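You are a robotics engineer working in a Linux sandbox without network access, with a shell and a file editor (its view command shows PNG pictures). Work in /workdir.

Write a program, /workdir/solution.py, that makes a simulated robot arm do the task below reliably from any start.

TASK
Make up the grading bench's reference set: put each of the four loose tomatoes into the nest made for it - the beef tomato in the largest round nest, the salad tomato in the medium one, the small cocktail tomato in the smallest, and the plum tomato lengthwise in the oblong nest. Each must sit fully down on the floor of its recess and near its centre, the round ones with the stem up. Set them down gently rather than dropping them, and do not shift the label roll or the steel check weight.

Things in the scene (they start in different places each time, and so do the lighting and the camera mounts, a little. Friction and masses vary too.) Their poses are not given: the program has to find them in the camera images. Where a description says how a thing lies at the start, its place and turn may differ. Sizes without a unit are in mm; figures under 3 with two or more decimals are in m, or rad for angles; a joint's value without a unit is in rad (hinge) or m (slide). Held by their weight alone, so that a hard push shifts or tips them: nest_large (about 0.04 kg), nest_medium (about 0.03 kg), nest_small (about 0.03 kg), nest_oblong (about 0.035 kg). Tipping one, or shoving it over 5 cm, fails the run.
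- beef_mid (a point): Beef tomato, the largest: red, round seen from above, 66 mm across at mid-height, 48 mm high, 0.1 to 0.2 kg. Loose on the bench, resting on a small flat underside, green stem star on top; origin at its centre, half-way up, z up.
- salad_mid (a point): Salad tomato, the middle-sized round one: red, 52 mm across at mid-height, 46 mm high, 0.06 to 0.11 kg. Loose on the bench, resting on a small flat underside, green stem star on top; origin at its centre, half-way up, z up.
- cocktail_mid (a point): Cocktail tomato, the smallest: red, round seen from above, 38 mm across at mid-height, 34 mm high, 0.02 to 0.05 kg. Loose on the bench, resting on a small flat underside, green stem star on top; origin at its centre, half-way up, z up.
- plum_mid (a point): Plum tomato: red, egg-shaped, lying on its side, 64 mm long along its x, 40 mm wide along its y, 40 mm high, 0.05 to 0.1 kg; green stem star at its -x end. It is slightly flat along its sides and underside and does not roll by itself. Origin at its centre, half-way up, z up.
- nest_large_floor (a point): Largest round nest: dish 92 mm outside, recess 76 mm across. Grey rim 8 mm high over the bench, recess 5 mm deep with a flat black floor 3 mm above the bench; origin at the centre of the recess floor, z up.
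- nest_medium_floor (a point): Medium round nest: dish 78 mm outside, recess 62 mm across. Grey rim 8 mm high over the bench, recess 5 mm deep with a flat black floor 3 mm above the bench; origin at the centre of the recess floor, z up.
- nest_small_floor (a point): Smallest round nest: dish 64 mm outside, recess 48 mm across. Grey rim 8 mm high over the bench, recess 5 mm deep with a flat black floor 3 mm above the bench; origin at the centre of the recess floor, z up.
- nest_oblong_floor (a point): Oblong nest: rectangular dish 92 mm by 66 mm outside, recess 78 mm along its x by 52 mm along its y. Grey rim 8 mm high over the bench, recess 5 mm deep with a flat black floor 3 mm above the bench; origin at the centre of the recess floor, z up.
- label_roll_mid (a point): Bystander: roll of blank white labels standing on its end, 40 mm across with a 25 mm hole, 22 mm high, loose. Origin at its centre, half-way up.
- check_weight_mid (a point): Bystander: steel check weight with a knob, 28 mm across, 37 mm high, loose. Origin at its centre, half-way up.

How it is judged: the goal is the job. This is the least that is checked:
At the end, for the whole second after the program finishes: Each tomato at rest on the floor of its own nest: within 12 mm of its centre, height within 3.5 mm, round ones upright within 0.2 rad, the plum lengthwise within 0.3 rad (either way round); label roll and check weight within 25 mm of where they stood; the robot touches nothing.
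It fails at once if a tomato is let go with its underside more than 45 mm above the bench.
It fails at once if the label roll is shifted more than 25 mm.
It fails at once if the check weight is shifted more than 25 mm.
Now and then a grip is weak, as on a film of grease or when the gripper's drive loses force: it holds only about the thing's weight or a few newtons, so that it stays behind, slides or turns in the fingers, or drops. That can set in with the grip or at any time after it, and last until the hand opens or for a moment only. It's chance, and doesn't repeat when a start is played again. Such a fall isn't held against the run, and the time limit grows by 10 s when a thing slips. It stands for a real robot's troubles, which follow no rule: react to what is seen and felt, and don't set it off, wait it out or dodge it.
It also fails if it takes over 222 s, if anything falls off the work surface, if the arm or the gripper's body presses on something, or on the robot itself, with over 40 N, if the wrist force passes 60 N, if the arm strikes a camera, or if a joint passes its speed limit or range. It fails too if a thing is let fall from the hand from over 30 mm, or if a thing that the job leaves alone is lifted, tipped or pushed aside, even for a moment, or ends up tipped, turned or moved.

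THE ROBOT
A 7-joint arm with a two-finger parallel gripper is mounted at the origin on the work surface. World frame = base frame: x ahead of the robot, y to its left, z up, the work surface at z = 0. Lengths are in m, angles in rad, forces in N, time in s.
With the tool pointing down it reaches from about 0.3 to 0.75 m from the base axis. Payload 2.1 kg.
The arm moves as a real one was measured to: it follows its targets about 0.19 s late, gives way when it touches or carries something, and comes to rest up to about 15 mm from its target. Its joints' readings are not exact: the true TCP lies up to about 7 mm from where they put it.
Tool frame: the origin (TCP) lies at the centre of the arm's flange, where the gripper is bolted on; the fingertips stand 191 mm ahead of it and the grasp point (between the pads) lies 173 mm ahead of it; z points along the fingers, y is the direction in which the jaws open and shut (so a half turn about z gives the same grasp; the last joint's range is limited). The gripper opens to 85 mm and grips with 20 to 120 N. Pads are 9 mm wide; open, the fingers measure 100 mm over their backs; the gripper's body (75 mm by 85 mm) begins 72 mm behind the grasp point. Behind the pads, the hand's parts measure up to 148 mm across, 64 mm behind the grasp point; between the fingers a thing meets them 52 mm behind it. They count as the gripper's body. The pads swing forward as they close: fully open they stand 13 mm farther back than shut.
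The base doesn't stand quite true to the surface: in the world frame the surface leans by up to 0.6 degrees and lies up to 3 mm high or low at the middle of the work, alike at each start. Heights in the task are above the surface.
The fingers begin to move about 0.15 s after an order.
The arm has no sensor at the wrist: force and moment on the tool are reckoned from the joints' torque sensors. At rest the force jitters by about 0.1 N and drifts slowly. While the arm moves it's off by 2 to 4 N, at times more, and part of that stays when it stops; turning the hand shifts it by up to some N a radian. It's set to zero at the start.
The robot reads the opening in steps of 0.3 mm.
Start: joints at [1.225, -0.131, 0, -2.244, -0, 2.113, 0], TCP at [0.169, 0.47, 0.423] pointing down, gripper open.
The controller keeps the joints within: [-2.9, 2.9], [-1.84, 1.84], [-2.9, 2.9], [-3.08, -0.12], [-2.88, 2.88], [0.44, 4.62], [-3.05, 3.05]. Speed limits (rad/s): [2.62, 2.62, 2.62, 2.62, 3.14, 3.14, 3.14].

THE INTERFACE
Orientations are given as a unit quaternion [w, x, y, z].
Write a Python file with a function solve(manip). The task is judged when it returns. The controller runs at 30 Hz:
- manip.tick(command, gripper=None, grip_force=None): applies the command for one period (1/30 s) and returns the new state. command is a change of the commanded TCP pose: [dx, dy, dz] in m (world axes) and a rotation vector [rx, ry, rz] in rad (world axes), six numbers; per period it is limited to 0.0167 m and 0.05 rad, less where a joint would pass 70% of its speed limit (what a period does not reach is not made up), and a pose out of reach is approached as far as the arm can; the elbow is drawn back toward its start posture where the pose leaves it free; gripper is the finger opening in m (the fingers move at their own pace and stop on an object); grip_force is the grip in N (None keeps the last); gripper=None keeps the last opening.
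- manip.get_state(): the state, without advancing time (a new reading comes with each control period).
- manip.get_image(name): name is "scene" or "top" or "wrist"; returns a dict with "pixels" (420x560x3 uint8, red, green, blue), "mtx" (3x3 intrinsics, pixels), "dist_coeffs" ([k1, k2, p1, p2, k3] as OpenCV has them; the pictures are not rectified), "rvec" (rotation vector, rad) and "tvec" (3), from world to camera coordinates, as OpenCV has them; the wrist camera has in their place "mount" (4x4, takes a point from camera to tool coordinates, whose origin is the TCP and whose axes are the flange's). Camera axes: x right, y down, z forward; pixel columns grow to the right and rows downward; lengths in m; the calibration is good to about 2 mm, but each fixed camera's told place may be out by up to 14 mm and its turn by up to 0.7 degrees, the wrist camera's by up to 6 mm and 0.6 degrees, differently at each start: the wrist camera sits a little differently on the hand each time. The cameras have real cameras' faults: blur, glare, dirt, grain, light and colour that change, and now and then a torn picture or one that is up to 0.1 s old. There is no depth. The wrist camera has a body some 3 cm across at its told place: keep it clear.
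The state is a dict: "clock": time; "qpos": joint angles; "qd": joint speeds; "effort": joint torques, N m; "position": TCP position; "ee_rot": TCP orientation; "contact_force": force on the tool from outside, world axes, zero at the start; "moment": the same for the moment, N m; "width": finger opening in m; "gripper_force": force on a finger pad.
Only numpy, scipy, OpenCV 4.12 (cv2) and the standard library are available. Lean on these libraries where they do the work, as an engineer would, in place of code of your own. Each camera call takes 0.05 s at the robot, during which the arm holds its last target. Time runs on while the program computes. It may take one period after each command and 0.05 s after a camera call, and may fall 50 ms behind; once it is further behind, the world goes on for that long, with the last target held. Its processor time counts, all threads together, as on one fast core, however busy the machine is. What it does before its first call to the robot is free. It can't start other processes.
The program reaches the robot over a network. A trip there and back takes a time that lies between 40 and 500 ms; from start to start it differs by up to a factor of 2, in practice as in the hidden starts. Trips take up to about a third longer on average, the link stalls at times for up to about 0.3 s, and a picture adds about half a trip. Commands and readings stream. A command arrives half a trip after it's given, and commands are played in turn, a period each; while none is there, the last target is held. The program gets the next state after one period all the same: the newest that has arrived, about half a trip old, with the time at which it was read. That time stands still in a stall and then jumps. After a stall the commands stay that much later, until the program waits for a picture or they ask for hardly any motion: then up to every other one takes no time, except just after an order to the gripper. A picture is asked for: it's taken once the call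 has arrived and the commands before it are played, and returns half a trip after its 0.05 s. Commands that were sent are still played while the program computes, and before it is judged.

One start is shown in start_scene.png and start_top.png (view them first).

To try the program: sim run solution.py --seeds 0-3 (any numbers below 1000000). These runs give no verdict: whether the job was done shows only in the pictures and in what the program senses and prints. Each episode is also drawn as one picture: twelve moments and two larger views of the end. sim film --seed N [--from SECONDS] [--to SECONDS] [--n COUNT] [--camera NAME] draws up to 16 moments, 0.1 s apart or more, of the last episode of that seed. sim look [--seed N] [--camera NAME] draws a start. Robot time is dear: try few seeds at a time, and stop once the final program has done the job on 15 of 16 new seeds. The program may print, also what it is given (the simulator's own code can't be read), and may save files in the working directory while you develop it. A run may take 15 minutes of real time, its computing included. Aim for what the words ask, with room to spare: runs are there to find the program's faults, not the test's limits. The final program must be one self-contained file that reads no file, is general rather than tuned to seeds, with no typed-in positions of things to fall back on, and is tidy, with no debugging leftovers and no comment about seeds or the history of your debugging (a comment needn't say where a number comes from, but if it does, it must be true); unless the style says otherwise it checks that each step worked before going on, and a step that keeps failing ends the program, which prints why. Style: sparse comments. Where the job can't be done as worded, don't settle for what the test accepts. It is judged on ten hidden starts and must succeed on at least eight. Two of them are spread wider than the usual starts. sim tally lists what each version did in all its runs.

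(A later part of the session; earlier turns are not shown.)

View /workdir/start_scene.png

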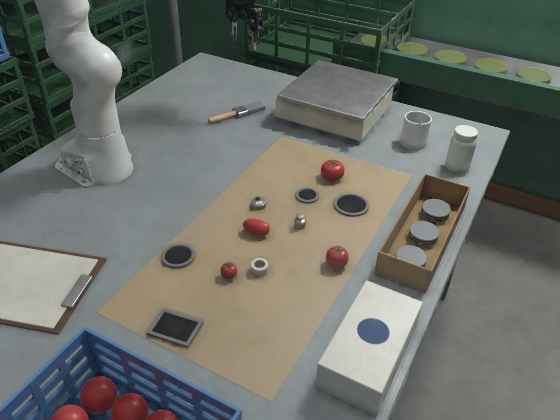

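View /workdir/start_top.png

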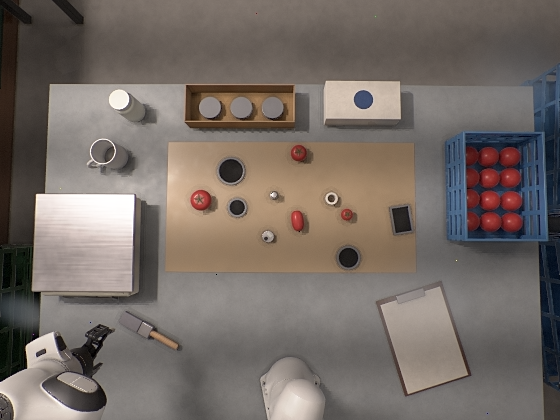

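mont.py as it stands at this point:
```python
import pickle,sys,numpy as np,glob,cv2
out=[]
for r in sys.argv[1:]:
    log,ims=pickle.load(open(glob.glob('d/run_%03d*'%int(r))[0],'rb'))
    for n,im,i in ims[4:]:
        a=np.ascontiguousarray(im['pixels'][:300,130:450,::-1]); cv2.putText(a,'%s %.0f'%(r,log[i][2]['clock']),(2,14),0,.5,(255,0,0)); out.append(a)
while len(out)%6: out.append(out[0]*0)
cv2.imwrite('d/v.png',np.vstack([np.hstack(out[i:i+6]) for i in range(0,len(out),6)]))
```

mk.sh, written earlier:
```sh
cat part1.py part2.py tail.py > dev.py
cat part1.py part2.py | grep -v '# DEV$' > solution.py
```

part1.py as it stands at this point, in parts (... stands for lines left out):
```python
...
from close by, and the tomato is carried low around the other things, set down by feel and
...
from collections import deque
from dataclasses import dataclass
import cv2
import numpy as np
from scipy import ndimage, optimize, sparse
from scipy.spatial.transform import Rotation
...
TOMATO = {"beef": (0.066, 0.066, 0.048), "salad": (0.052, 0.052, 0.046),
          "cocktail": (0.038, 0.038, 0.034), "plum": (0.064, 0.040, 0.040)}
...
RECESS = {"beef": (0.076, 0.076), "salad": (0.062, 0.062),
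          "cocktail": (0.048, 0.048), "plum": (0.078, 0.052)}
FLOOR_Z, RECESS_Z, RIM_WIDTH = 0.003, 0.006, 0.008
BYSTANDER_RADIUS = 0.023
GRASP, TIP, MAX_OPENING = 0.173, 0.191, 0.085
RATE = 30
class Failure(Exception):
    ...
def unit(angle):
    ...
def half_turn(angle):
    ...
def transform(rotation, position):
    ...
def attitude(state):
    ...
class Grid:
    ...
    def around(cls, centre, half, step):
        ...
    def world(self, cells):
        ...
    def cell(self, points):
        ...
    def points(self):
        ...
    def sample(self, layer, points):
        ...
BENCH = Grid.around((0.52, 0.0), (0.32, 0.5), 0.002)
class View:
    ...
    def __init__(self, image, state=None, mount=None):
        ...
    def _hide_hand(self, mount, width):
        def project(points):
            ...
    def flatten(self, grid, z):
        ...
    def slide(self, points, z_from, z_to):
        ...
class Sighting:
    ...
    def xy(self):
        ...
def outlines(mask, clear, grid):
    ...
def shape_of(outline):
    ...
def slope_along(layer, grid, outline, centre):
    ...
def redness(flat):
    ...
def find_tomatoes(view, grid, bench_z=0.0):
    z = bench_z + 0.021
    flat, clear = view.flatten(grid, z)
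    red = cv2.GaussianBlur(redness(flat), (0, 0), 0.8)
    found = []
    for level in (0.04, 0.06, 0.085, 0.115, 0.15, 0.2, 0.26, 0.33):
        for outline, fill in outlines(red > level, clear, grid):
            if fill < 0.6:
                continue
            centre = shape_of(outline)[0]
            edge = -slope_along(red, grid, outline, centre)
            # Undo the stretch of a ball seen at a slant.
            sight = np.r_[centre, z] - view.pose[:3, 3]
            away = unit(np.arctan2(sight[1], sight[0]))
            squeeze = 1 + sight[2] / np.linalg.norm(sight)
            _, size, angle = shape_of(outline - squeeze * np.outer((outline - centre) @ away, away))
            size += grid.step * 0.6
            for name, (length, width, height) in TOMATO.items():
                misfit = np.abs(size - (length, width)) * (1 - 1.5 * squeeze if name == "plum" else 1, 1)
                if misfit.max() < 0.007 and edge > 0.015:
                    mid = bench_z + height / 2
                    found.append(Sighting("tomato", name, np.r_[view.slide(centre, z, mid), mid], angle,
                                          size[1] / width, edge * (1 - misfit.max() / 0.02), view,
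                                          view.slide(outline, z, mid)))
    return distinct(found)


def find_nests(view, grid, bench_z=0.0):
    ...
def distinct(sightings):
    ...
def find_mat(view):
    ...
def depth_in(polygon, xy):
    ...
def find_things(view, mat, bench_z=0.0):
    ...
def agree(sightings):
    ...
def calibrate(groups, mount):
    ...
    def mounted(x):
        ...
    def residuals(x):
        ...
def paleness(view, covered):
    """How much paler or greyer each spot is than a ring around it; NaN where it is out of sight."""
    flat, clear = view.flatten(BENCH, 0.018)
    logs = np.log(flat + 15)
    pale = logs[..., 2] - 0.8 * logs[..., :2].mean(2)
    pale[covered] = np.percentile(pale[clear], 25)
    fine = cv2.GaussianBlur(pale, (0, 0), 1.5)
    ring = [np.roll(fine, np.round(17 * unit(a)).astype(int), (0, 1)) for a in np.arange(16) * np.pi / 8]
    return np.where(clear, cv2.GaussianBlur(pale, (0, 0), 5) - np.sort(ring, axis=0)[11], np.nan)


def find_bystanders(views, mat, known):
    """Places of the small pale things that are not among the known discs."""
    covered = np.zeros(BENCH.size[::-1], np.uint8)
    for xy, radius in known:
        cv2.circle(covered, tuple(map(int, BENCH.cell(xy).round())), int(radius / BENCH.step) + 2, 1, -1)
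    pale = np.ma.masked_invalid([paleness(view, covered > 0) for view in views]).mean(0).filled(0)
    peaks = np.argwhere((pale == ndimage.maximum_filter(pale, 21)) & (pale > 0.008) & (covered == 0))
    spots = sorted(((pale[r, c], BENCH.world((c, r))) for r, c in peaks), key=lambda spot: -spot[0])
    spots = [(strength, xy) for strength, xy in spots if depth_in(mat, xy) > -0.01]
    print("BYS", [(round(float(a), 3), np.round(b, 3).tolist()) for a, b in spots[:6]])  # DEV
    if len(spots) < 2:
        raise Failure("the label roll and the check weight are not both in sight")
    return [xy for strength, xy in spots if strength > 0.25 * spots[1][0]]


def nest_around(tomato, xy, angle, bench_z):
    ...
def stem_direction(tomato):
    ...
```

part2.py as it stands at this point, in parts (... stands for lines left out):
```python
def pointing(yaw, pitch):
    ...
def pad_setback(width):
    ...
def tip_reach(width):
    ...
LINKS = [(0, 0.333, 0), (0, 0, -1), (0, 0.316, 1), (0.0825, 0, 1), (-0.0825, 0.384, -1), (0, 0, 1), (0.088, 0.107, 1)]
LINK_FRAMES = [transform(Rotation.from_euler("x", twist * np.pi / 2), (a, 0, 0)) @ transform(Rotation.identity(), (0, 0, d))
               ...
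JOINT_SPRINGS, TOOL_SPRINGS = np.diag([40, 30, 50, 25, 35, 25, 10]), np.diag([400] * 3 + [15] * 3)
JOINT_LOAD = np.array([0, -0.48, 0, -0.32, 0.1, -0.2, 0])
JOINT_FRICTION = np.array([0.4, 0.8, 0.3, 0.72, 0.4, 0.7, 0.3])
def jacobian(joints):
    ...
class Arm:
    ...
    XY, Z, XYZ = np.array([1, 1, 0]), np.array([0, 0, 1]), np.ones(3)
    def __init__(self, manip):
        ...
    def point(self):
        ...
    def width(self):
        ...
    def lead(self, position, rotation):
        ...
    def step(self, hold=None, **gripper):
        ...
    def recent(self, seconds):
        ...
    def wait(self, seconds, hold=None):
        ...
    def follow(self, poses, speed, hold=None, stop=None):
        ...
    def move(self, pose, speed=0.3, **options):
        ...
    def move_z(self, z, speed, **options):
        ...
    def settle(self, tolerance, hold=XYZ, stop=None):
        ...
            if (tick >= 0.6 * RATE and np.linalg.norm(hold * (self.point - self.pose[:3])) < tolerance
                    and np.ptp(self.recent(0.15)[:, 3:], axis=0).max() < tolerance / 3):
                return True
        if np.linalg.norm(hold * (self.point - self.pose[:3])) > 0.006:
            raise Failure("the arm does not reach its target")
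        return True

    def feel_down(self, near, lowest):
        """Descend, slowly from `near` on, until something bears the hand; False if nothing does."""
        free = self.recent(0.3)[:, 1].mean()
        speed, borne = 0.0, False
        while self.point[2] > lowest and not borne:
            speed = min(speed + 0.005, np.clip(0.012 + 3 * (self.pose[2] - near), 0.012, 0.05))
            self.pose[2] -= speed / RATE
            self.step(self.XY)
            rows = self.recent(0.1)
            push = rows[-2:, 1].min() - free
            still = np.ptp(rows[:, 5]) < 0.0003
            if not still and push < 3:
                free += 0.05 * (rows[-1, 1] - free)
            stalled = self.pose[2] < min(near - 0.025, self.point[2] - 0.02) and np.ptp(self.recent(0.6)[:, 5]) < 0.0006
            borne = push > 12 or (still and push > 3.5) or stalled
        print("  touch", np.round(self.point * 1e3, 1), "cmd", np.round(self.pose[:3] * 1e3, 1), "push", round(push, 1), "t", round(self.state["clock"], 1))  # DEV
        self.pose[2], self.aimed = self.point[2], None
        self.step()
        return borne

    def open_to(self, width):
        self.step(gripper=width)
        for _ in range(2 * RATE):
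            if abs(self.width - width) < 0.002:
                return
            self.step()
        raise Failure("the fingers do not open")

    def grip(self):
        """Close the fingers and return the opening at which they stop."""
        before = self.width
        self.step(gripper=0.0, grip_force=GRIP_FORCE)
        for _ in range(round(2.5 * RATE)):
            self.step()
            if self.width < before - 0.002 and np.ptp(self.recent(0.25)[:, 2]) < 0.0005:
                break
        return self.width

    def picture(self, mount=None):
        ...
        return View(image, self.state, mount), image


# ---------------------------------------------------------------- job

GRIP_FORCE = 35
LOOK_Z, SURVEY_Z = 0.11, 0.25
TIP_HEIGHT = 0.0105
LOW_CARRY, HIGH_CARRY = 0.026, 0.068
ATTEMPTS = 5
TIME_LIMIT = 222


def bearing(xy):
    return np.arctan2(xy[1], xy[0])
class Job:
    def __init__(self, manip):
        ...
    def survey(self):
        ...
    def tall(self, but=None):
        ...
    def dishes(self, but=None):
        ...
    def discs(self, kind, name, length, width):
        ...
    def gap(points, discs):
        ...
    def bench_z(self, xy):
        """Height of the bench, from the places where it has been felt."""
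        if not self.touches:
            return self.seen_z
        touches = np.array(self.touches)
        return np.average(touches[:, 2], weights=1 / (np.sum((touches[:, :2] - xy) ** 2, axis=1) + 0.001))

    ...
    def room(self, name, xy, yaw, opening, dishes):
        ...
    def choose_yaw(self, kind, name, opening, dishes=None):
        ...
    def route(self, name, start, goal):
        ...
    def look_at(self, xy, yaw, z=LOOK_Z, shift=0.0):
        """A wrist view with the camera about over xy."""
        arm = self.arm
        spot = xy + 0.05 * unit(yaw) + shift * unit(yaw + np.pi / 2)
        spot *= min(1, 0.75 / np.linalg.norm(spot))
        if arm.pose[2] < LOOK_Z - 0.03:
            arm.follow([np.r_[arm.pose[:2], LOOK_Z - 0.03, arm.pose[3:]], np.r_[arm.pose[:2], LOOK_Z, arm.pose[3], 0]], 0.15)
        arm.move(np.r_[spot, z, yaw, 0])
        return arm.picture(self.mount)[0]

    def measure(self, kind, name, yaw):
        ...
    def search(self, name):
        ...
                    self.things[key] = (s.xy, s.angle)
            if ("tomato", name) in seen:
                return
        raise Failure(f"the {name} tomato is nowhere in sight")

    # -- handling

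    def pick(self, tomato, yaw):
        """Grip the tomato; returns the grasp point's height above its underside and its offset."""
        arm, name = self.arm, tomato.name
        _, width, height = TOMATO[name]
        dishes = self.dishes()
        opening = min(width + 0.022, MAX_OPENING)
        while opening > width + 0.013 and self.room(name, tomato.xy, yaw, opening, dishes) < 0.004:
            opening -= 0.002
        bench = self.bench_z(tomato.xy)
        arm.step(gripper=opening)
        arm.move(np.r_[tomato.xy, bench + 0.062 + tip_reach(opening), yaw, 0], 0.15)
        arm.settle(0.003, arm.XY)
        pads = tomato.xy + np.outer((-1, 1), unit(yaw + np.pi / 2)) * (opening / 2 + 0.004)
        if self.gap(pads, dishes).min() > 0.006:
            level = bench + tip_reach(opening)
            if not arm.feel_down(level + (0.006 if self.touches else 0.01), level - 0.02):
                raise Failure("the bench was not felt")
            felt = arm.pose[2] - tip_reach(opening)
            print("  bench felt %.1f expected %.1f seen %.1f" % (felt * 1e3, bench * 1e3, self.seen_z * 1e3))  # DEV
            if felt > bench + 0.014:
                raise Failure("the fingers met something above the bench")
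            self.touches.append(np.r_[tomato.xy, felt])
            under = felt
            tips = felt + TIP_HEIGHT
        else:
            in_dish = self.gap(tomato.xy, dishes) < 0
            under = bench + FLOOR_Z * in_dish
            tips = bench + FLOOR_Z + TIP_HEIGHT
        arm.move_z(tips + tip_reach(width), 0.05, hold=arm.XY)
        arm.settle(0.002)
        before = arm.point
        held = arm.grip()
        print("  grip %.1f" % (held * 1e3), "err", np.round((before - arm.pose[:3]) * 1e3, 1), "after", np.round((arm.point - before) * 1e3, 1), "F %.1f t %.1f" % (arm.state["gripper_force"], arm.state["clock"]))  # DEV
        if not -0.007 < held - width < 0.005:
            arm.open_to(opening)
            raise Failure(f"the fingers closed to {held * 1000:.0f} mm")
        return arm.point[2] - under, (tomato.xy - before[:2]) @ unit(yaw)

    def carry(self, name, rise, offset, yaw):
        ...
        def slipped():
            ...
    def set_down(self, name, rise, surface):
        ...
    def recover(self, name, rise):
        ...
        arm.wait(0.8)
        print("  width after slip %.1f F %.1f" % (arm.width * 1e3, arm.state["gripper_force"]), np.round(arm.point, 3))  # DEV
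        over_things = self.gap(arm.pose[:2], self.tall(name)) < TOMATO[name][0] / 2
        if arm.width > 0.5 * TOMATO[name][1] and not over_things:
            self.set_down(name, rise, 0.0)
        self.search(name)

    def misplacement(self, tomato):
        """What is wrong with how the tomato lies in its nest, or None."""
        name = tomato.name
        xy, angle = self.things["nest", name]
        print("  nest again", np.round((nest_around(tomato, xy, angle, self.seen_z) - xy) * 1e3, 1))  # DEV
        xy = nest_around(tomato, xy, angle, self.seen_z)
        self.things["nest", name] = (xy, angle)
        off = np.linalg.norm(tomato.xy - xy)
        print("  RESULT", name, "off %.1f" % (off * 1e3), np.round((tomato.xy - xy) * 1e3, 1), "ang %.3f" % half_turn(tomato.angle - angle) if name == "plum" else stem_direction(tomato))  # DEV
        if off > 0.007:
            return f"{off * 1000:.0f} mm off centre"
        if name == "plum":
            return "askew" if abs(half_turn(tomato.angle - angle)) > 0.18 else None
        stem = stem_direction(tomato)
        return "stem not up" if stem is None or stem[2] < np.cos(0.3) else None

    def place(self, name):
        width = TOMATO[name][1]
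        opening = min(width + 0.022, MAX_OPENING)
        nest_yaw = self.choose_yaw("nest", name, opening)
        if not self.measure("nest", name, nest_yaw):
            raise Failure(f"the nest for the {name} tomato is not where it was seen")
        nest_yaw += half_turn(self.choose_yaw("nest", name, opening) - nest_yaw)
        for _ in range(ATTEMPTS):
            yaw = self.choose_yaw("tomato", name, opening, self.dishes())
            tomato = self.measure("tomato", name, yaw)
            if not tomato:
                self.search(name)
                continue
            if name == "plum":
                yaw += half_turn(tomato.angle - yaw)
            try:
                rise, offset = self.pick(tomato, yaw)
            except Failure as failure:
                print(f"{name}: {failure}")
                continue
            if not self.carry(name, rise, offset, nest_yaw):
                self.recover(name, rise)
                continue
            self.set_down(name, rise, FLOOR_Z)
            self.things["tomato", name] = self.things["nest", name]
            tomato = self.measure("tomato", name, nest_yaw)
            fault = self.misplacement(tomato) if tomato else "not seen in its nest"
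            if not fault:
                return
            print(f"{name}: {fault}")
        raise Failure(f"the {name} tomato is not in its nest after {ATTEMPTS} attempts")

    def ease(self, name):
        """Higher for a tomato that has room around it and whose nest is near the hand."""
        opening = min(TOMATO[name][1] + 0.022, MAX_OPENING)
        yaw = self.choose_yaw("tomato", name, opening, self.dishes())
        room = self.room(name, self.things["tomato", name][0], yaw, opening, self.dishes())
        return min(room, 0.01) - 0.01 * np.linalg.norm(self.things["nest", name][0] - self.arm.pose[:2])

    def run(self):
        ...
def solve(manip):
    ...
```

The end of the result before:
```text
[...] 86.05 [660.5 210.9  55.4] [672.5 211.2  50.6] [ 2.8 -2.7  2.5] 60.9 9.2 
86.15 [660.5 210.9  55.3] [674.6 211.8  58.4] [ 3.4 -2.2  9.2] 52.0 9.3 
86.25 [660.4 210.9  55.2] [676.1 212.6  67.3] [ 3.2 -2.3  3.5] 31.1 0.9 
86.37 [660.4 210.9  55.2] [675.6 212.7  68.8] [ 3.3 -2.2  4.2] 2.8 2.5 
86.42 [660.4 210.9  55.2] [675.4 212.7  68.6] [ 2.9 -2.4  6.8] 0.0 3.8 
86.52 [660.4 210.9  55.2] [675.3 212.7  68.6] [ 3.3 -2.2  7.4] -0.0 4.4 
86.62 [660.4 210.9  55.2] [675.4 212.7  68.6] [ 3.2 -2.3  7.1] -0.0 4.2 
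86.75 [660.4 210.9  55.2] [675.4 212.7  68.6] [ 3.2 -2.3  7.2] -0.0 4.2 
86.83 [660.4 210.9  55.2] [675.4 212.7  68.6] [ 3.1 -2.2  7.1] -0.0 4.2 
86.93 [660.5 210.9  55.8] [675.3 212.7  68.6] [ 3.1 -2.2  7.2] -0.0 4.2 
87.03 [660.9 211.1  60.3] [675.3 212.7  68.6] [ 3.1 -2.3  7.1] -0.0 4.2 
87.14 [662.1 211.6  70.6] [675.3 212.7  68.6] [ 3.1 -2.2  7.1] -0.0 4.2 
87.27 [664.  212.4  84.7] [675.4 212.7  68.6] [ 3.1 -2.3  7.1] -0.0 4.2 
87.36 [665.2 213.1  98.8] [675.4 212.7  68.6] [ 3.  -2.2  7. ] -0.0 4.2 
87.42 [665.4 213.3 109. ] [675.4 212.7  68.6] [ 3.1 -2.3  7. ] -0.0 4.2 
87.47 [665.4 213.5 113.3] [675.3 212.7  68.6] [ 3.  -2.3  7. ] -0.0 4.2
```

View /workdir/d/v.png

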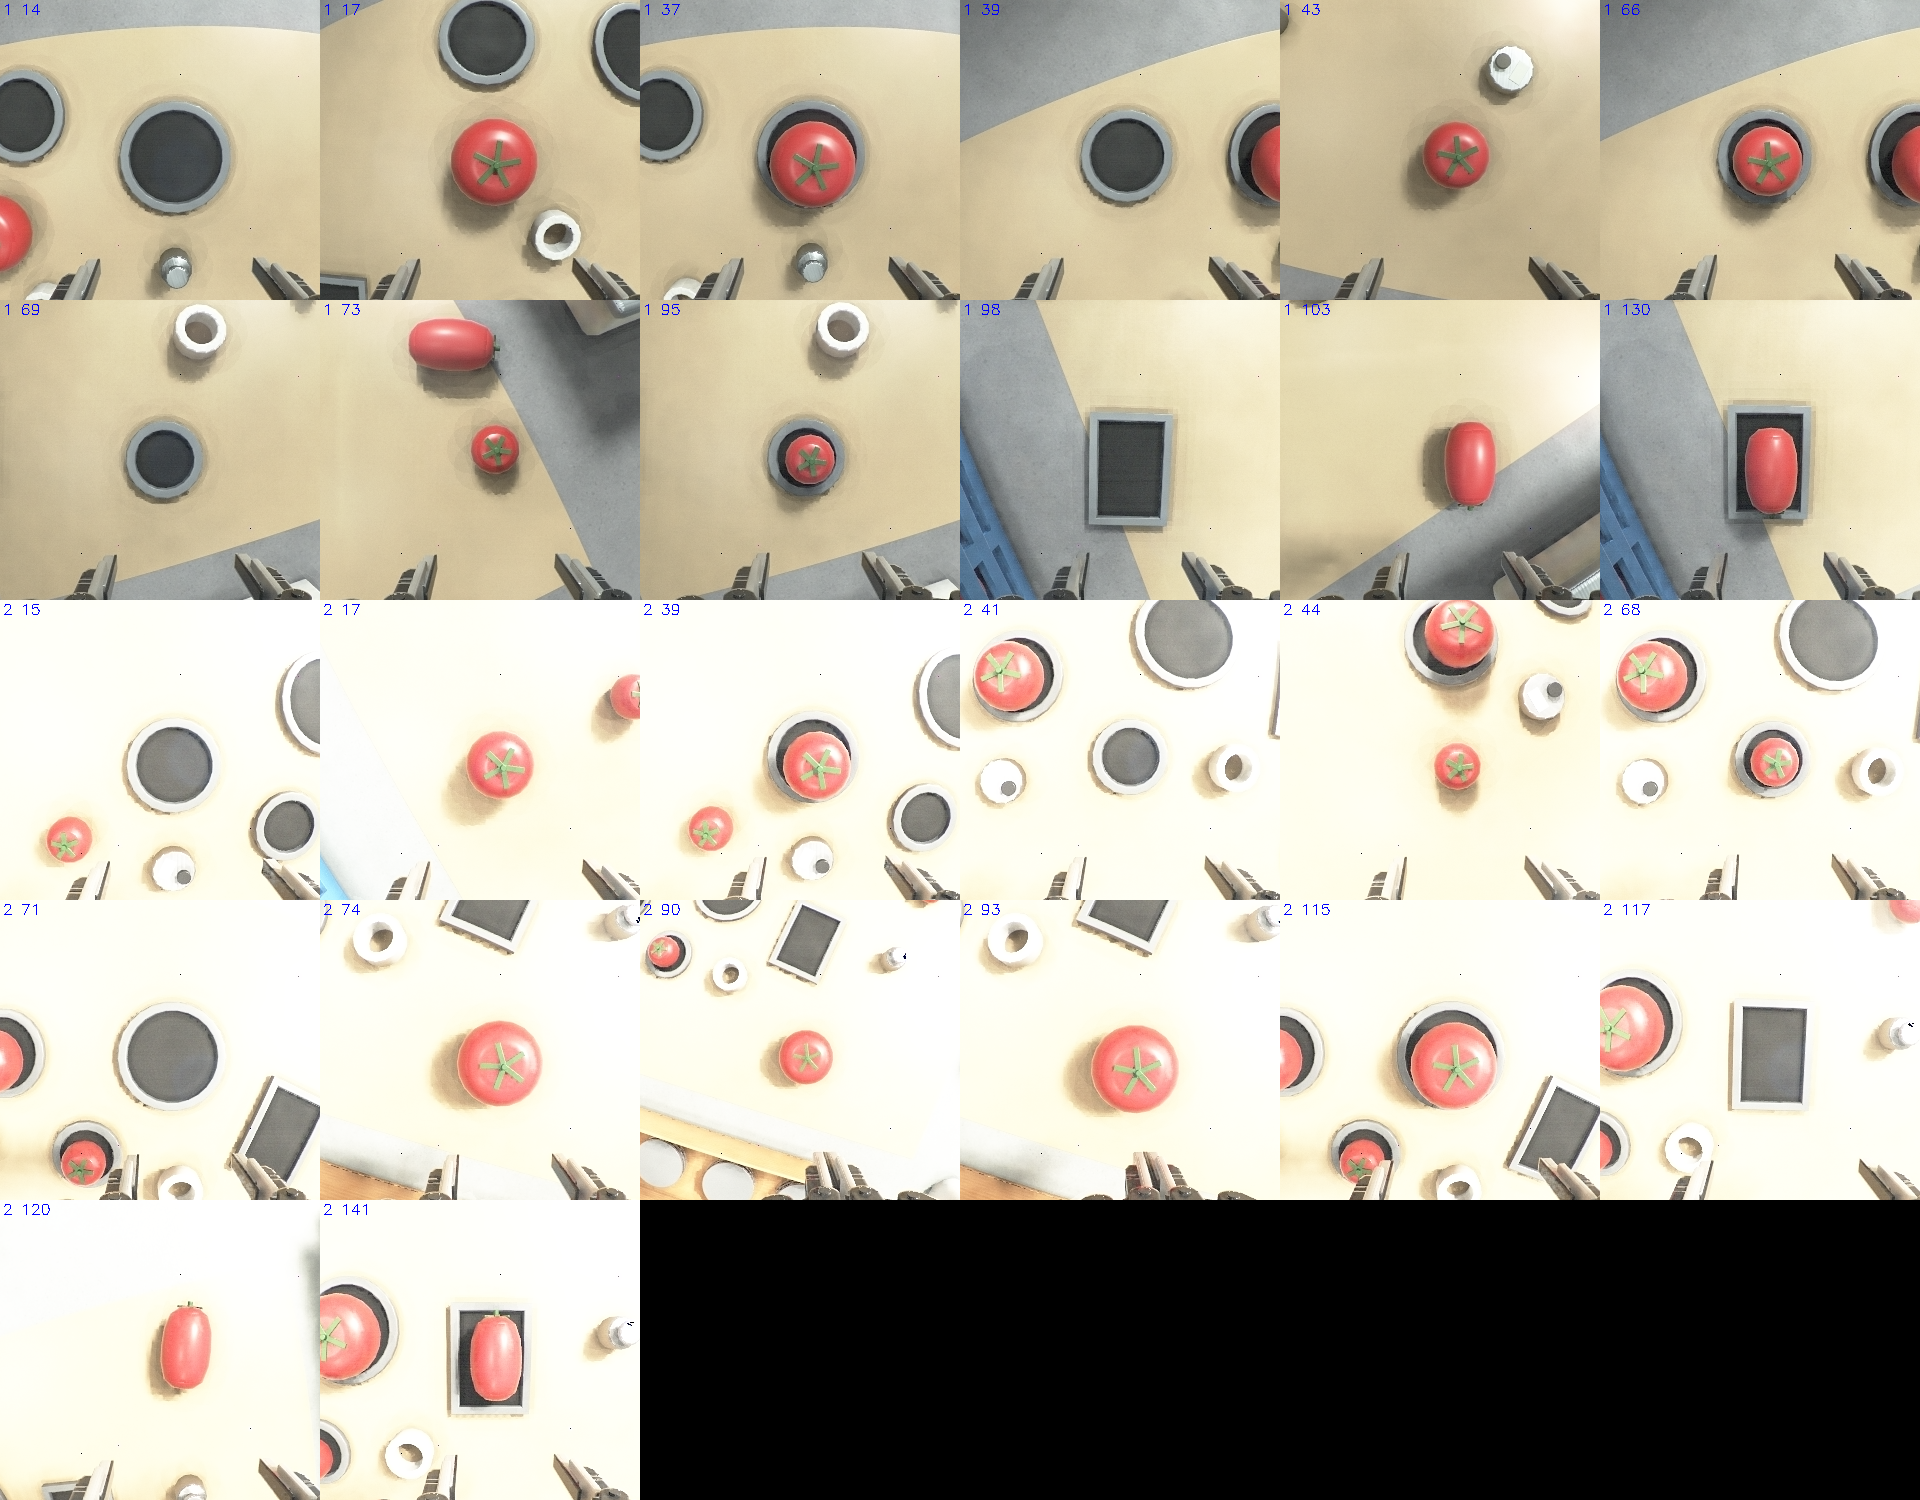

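```bash
cd /workdir; python3 - <<'E'
s=open('part1.py').read()
s=s.replace("np.sort(ring, axis=0)[11]","np.sort(ring, axis=0)[12]").replace("if depth_in(mat, xy) > -0.01]","if depth_in(mat, xy) > 0.012]")
s=s.replace('''                misfit = np.abs(size - (length, width)) * (1 - 1.5 * squeeze if name == "plum" else 1, 1)
                if misfit.max() < 0.007 and edge > 0.015:
''','''                # A plum seen at a slant looks shorter, a round one on its side narrower.
                least = (length * (1 - 0.5 * squeeze) if name == "plum" else length, height + 0.001)
                misfit = np.abs(size - np.clip(size, least, (length, width))).max()
                if misfit < 0.006 and edge > 0.015:
''').replace("misfit.max() / 0.02","misfit / 0.02")
open('part1.py','w').write(s)

s=open('part2.py').read()
s=s.replace('''            speed = min(speed + 0.005, np.clip(0.012 + 3 * (self.pose[2] - near), 0.012, 0.05))
            self.pose[2] -= speed / RATE
            self.step(self.XY)
''','''            speed = min(speed + 0.005, np.clip(slow + 3 * (self.pose[2] - near), slow, 0.05))
            self.pose[2] -= speed / RATE
            self.step(self.XY if self.pose[2] > near else None)
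''').replace("def feel_down(self, near, lowest):","def feel_down(self, near, lowest, slow):")
s=s.replace("if not still and push < 3:","if not still and push < 2:").replace("(still and push > 3.5)","(still and push > 2.5 and self.pose[2] < near - 0.004)")
s=s.replace('''    def grip(self):
        """Close the fingers and return the opening at which they stop."""
        before = self.width
        self.step(gripper=0.0, grip_force=GRIP_FORCE)
''','''    def grip(self, size):
        """Close the fingers on a thing of this size; True if they hold it firmly."""
        before = self.width
        self.step(gripper=size - 0.012, grip_force=GRIP_FORCE)
''').replace('''                break
        return self.width
''','''                break
        return -0.008 < self.width - size < 0.004 and self.state["gripper_force"] > GRIP_FORCE / 2
''')
s=s.replace('''        if arm.pose[2] < LOOK_Z - 0.03:
            arm.follow([np.r_[arm.pose[:2], LOOK_Z - 0.03, arm.pose[3:]], np.r_[arm.pose[:2], LOOK_Z, arm.pose[3], 0]], 0.15)
        arm.move(np.r_[spot, z, yaw, 0])
''','''        if arm.pose[2] < LOOK_Z - 0.01:
            arm.move_z(LOOK_Z - 0.01, 0.15)
        arm.trim = np.zeros(3)
        arm.move(np.r_[spot, z, yaw, 0])
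''')
a=s.index('    def pick(self'); b=s.index('    def misplacement')
s=s[:a]+'''    def widest_pitch(self, name, xy, toward):
        """How far the hand can lean from xy in a direction, within reach and clear of things."""
        for pitch in (0.8, 0.6, 0.4, 0.2):
            body = xy + 0.11 * np.sin(pitch) * toward
            if (0.33 < np.linalg.norm(xy + 0.28 * np.sin(pitch) * toward) < 0.74 and depth_in(self.mat, body) > -0.03
                    and (pitch < 0.7 or self.gap(body, self.tall(name)) > 0.06)):
                return pitch
        return 0.0

    def plan_hand(self, tomato, yaw, nest_yaw):
        """Yaw and pitch for picking and for placing; a tilted tomato is righted between the two."""
        name, nest = tomato.name, self.things["nest", tomato.name][0]
        if name == "plum":
            return (yaw + half_turn(tomato.angle - yaw), 0), (nest_yaw, 0)
        stem = stem_direction(tomato)
        if stem is None:
            stem = np.r_[0.01 * unit(yaw), -1]
        over = bearing(tomato.xy) + half_turn(bearing(stem) - bearing(tomato.xy))
        if stem[2] > np.cos(UPRIGHT) or self.room(name, tomato.xy, over, TOMATO[name][1] + 0.013, None) < 0:
            return (yaw, 0), (nest_yaw, 0)
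        tilt, side = np.arccos(stem[2]), np.sign(stem[:2] @ unit(over))
        first = min(tilt / 2, self.widest_pitch(name, tomato.xy, side * unit(over)))
        yaws = bearing(nest) + np.linspace(-2.4, 2.4, 25)
        pitches = [min(tilt - first, self.widest_pitch(name, nest, -side * unit(y))) for y in yaws]
        best = np.argmax(pitches - 0.01 * np.abs(yaws - bearing(nest)))
        print("  RIGHTING tilt %.2f" % tilt, np.round([over, side * first, yaws[best], -side * pitches[best]], 2))  # DEV
        return (over, side * first), (yaws[best], -side * pitches[best])

    def feel_bench(self, xy, opening):
        """Lower the open fingers until they touch the bench, and note its height."""
        expected = self.bench_z(xy) + tip_reach(opening)
        if not self.arm.feel_down(expected + (0.005 if self.touches else 0.009), expected - 0.02, 0.012):
            raise Failure("the bench was not felt")
        print("  bench felt %.1f expected %.1f" % ((self.arm.pose[2] - tip_reach(opening)) * 1e3, self.bench_z(xy) * 1e3))  # DEV
        if self.arm.pose[2] > expected + 0.014:
            raise Failure("the fingers met something above the bench")
        self.touches.append(np.r_[xy, self.arm.pose[2] - tip_reach(opening)])

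    def pick(self, tomato, yaw, pitch):
        """Grip the tomato and return where its centre lies from the grasp point, in tool axes."""
        arm, name = self.arm, tomato.name
        _, width, height = TOMATO[name]
        dishes = self.dishes()
        opening = min(width + 0.022, MAX_OPENING)
        while opening > width + 0.013 and self.room(name, tomato.xy, yaw, opening, dishes) < 0.004:
            opening -= 0.002
        pads = tomato.xy + np.outer((-1, 1), unit(yaw + np.pi / 2)) * (opening / 2 + 0.004)
        over_dish = self.gap(pads, dishes).min() < 0.006
        in_dish = self.gap(tomato.xy, dishes) < 0
        hand = pointing(yaw, pitch)
        to_grasp = hand.apply([0, 0, TIPS_PAST_CENTRE[name] - tip_reach(width)])
        arm.step(gripper=opening)
        above = self.bench_z(tomato.xy) + 0.064 + tip_reach(opening)
        arm.move(np.r_[tomato.xy + to_grasp[:2], above, yaw, pitch], 0.15)
        arm.settle(0.003, arm.XY)
        if abs(arm.width - opening) > 0.003:
            raise Failure("the fingers do not open")
        if not over_dish and not pitch:
            self.feel_bench(tomato.xy, opening)
        centre = np.r_[tomato.xy, self.bench_z(tomato.xy) + FLOOR_Z * in_dish + height / 2]
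        arm.move_z(centre[2] + to_grasp[2] + 0.002 * (over_dish and not in_dish), 0.04, hold=arm.XY)
        arm.settle(0.0025)
        firm = arm.grip(width)
        print("  grip %.1f" % (arm.width * 1e3), "err", np.round((arm.point - arm.pose[:3]) * 1e3, 1), "F %.1f t %.1f" % (arm.state["gripper_force"], arm.state["clock"]))  # DEV
        if not firm:
            complaint = f"poor grip, {arm.state['gripper_force']:.0f} N at {arm.width * 1000:.0f} mm"
            arm.open_to(opening)
            raise Failure(complaint)
        return hand.inv().apply(centre - arm.point) * (1, 0, 1)

    def resting_z(self, name, held, pose, surface):
        """Height of the grasp point at which the held tomato rests on a surface."""
        return self.bench_z(pose[:2]) + surface + TOMATO[name][2] / 2 - pointing(*pose[3:]).apply(held)[2]

    def carry(self, name, held, yaw, pitch):
        """Take the held tomato to above its nest; False if it slips."""
        arm = self.arm
        gripped = arm.width
        start = arm.pose.copy()
        goal = np.r_[self.things["nest", name][0] - pointing(yaw, pitch).apply(held)[:2], 0, yaw, pitch]
        path, low = self.route(name, start[:2], goal[:2])
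        for pose in (start, goal):
            pose[2] = self.resting_z(name, held, pose, LOW_CARRY if low else HIGH_CARRY)
        poses = np.linspace(start, goal, len(path))
        poses[:, :2] = path

        def slipped():
            return arm.width < gripped - 0.003

        return (arm.move(start, 0.06, stop=slipped) and arm.settle(0.005, arm.Z, stop=slipped)
                and arm.follow(poses, 0.13, hold=arm.Z, stop=slipped) and arm.settle(0.003, arm.XY, stop=slipped))

    def set_down(self, name, held, surface):
        """Lower the held tomato until it is borne, and let go."""
        arm = self.arm
        level = self.resting_z(name, held, arm.pose, surface)
        borne = arm.feel_down(level + 0.004, level - 0.009, 0.008)
        print("  set down dz %.1f width %.1f" % ((arm.pose[2] - level) * 1e3, arm.width * 1e3), borne)  # DEV
        arm.open_to(min(TOMATO[name][1] + 0.016, MAX_OPENING))

    def recover(self, name, held):
        """After a slip, put down what may still be in the fingers and find the tomato again."""
        arm = self.arm
        self.things["tomato", name] = (arm.point[:2], self.things["tomato", name][1])
        print(f"{name}: slipped at {arm.state['clock']:.0f} s")
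        arm.wait(0.9)
        print("  width after slip %.1f F %.1f" % (arm.width * 1e3, arm.state["gripper_force"]), np.round(arm.point, 3))  # DEV
        if arm.width > TOMATO[name][1] - 0.0105:
            if self.gap(arm.pose[:2], self.tall(name)) < TOMATO[name][0] / 2 + 0.003:
                self.carry(name, held, *arm.pose[3:])
            self.set_down(name, held, 0.0)
        self.search(name)

'''+s[b:]
s=s.replace("stem[2] < np.cos(0.3)","stem[2] < np.cos(UPRIGHT)")
s=s.replace("TIP_HEIGHT = 0.0105\n",'TIPS_PAST_CENTRE = {"beef": 0.011, "salad": 0.011, "cocktail": 0.007, "plum": 0.009}\nUPRIGHT = 0.25\n')
s=s.replace('''        return np.average(touches[:, 2], weights=1 / (np.sum((touches[:, :2] - xy) ** 2, axis=1) + 0.001))''','''        return np.average(touches[:, 2], weights=1 / (np.sum((touches[:, :2] - xy) ** 2, axis=1) + 0.0001))''')
a=s.index('    def place(self'); b=s.index('    def ease')
s=s[:a]+'''    def place(self, name):
        opening = min(TOMATO[name][1] + 0.022, MAX_OPENING)
        tomato, nest_known = None, False
        for _ in range(ATTEMPTS):
            if not nest_known and not tomato:
                nest_known = self.measure("nest", name, self.choose_yaw("nest", name, opening))
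                if not nest_known:
                    raise Failure(f"the nest for the {name} tomato is not where it was seen")
            nest_yaw = self.choose_yaw("nest", name, opening)
            yaw = self.choose_yaw("tomato", name, opening, self.dishes())
            tomato = self.measure("tomato", name, yaw)
            if not tomato:
                self.search(name)
                continue
            if np.linalg.norm(tomato.xy - self.things["nest", name][0]) < 0.08 and not self.misplacement(tomato):
                return
            picking, placing = self.plan_hand(tomato, yaw, nest_yaw)
            try:
                held = self.pick(tomato, *picking)
            except Failure as failure:
                print(f"{name}: {failure}")
                continue
            if not self.carry(name, held, *placing):
                self.recover(name, held)
                continue
            self.set_down(name, held, FLOOR_Z)
            self.things["tomato", name] = self.things["nest", name]
            tomato = self.measure("tomato", name, nest_yaw)
            fault = self.misplacement(tomato) if tomato else "not seen in its nest"
            if not fault:
                return
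            print(f"{name}: {fault}")
        raise Failure(f"the {name} tomato is not in its nest after {ATTEMPTS} attempts")

'''+s[b:]
s=s.replace('''        tomato, nest_known = None, False
        for _ in range(ATTEMPTS):
            if not nest_known and not tomato:
                nest_known = self.measure("nest", name, self.choose_yaw("nest", name, opening))
                if not nest_known:
                    raise Failure(f"the nest for the {name} tomato is not where it was seen")
''','''        if not self.measure("nest", name, self.choose_yaw("nest", name, opening)):
            raise Failure(f"the nest for the {name} tomato is not where it was seen")
        for _ in range(ATTEMPTS):
''')
open('part2.py','w').write(s)
E
cat > exp1.py <<'E'


def _run(self):
    self.survey(); arm=self.arm
    for name in ("salad","cocktail"):
        xy=self.things["tomato",name][0]; yaw=bearing(xy)+1.2
        t=self.measure("tomato",name,yaw)
        held=self.pick(t,yaw,0.7)
        arm.move_z(arm.pose[2]+.025,.06); arm.move(np.r_[arm.pose[:4],-.7]); arm.settle(.004)
        self.set_down(name,held,0.002)
        self.place(name)
Job.run=_run
E
sh mk.sh; cat dev.py exp1.py > x.py; sim run x.py --seeds 7; python3 mont.py 3
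```

View /workdir/d/v.png

```text
seed 7: ran (154.0 s, 0.28 s of it while the program computed)
  peaks (forces smoothed over 0.04 s; joint_speed as a share of its limit): {'wrist_N': 5.88, 'joint_speed': 0.67}
  printed:
    CAL [-0.8 -0.4  0.5  1.3 -2.2 -0.   4.7  1.7 -0.4] rms 0.31 11 [2.  1.7 2.  4.3 4.8 1.  3.2 5.9 5.5]
    BYS [(0.132, [0.532, -0.022]), (0.062, [0.582, 0.192]), (0.038, [0.532, -0.148])]
      saw tomato salad [ 440.4 -353.2] moved [ 0.1 -4.8] scale 0.978 q 0.25 ang 1.70 yaw 0.53 t 15.7 [-0.04524616 -0.02396094  0.99868847]
      grip 49.5 err [ 1.9 -1.7  1.4] F 36.3 t 22.1
      touch [ 442.9 -353.1   31.7] cmd [ 442.4 -352.    20.7] push 2.6 t 31.6
      set down dz -1.8 width 49.5 True
      saw nest salad [ 570.1 -318.2] moved [-0.2 -2.7] scale 1.000 q 0.87 ang 2.21 yaw -0.51 t 36.8 
      saw tomato salad [ 452.9 -354.5] moved [12.5 -1.3] scale 0.926 q 0.26 ang 2.14 yaw -0.68 t 39.5 None
      RIGHTING tilt 3.14 [-0.68  0.6  -0.51 -0.8 ]
      grip 47.5 err [ 0.2 -0.9  0.3] F 35.9 t 47.5
      route 15 gaps [0.17  0.12  0.121]
      touch [ 568.1 -318.9   38.6] cmd [ 567.8 -316.9   23.8] push 2.5 t 57.6
      set down dz 4.6 width 47.5 True
      saw tomato salad [ 574.6 -312.8] moved [4.5 5.4] scale 0.931 q 0.24 ang 2.65 yaw -0.51 t 63.0 None
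      nest again [0. 0.]
      RESULT salad off 7.0 [4.5 5.4] None
    salad: 7 mm off centre
      saw tomato salad [ 574.5 -312.8] moved [-0. -0.] scale 0.922 q 0.25 ang 2.60 yaw 0.90 t 66.2 None
      nest again [ 0.8 -0.8]
      RESULT salad off 7.2 [3.7 6.2] None
      RIGHTING tilt 3.14 [ 0.9   0.8  -0.51 -0.8 ]
      grip 49.8 err [ 1.1 -0.9  0.4] F 36.4 t 75.6
      route 2 gaps [0.117 0.117 0.121]
      touch [ 570.  -319.2   31.2] cmd [ 568.3 -317.6   11.8] push 2.6 t 87.0
      set down dz -2.0 width 49.8 True
      saw tomato salad [ 572.5 -328.8] moved [ 1.7 -9.8] scale 0.992 q 0.25 ang -2.50 yaw -0.51 t 92.4 None
      nest again [-0.8 -1.5]
      RESULT salad off 8.6 [ 2.4 -8.3] None
    salad: 9 mm off centre
      saw tomato salad [ 573.4 -327.8] moved [0.9 0.9] scale 0.990 q 0.25 ang 3.10 yaw -1.31 t 95.1 None
      nest again [0.8 0.7]
      RESULT salad off 8.5 [ 2.6 -8.1] None
      RIGHTING tilt 3.14 [-1.31  0.2  -0.51 -0.8 ]
      grip 50.6 err [ 0.6  0.2 -0.8] F 11.0 t 101.5
    salad: poor grip, 11 N at 51 mm
      saw tomato salad [ 575.4 -328.2] moved [ 2.  -0.4] scale 0.996 q 0.25 ang 3.13 yaw -1.22 t 105.7 None
      nest again [ 0.  -0.8]
      RESULT salad off 9.0 [ 4.6 -7.8] None
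      RIGHTING tilt 3.14 [-1.22  0.2  -0.51 -0.8 ]
      grip 49.8 err [ 1.2 -0.  -0.3] F 36.4 t 111.8
      route 2 gaps [0.134 0.123 0.123]
      touch [ 571.1 -320.3   35.1] cmd [ 569.1 -319.5   17. ] push 2.7 t 122.3
      set down dz 1.8 width 49.8 True
      saw tomato salad [ 577.5 -322.6] moved [ 6.7 -2.1] scale 0.990 q 0.22 ang 2.27 yaw -0.51 t 127.6 None
      nest again [0.8 0. ]
      RESULT salad off 6.3 [ 5.9 -2.1] None
    salad: stem not up
      saw tomato salad [ 577.6 -323.2] moved [ 0.1 -0.6] scale 0.953 q 0.23 ang 2.42 yaw -0.33 t 129.9 None
      nest again [ 0.  -0.8]
      RESULT salad off 6.3 [ 6. -2.] None
      RIGHTING tilt 3.14 [-0.33  0.2  -0.51 -0.8 ]
      grip 50.3 err [ 0.2 -0.2 -0.8] F 36.4 t 136.1
      route 2 gaps [0.129 0.125 0.125]
      touch [ 571.1 -321.8   33.8] cmd [ 570.1 -320.4   13.9] push 2.6 t 146.7
      set down dz 0.9 width 50.3 True
      saw tomato salad [ 574.3 -319.2] moved [2.7 2.1] scale 0.943 q 0.23 ang 1.01 yaw -0.51 t 152.1 None
      nest again [0.  0.7]
      RESULT salad off 3.0 [2.7 1.3] None
    salad: stem not up
    Stopped: the salad tomato is not in its nest after 5 attempts
    d/run_003_714.pk
seed 7 drawn, picture: /workdir/pics/film_28_7.png
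1 run
```

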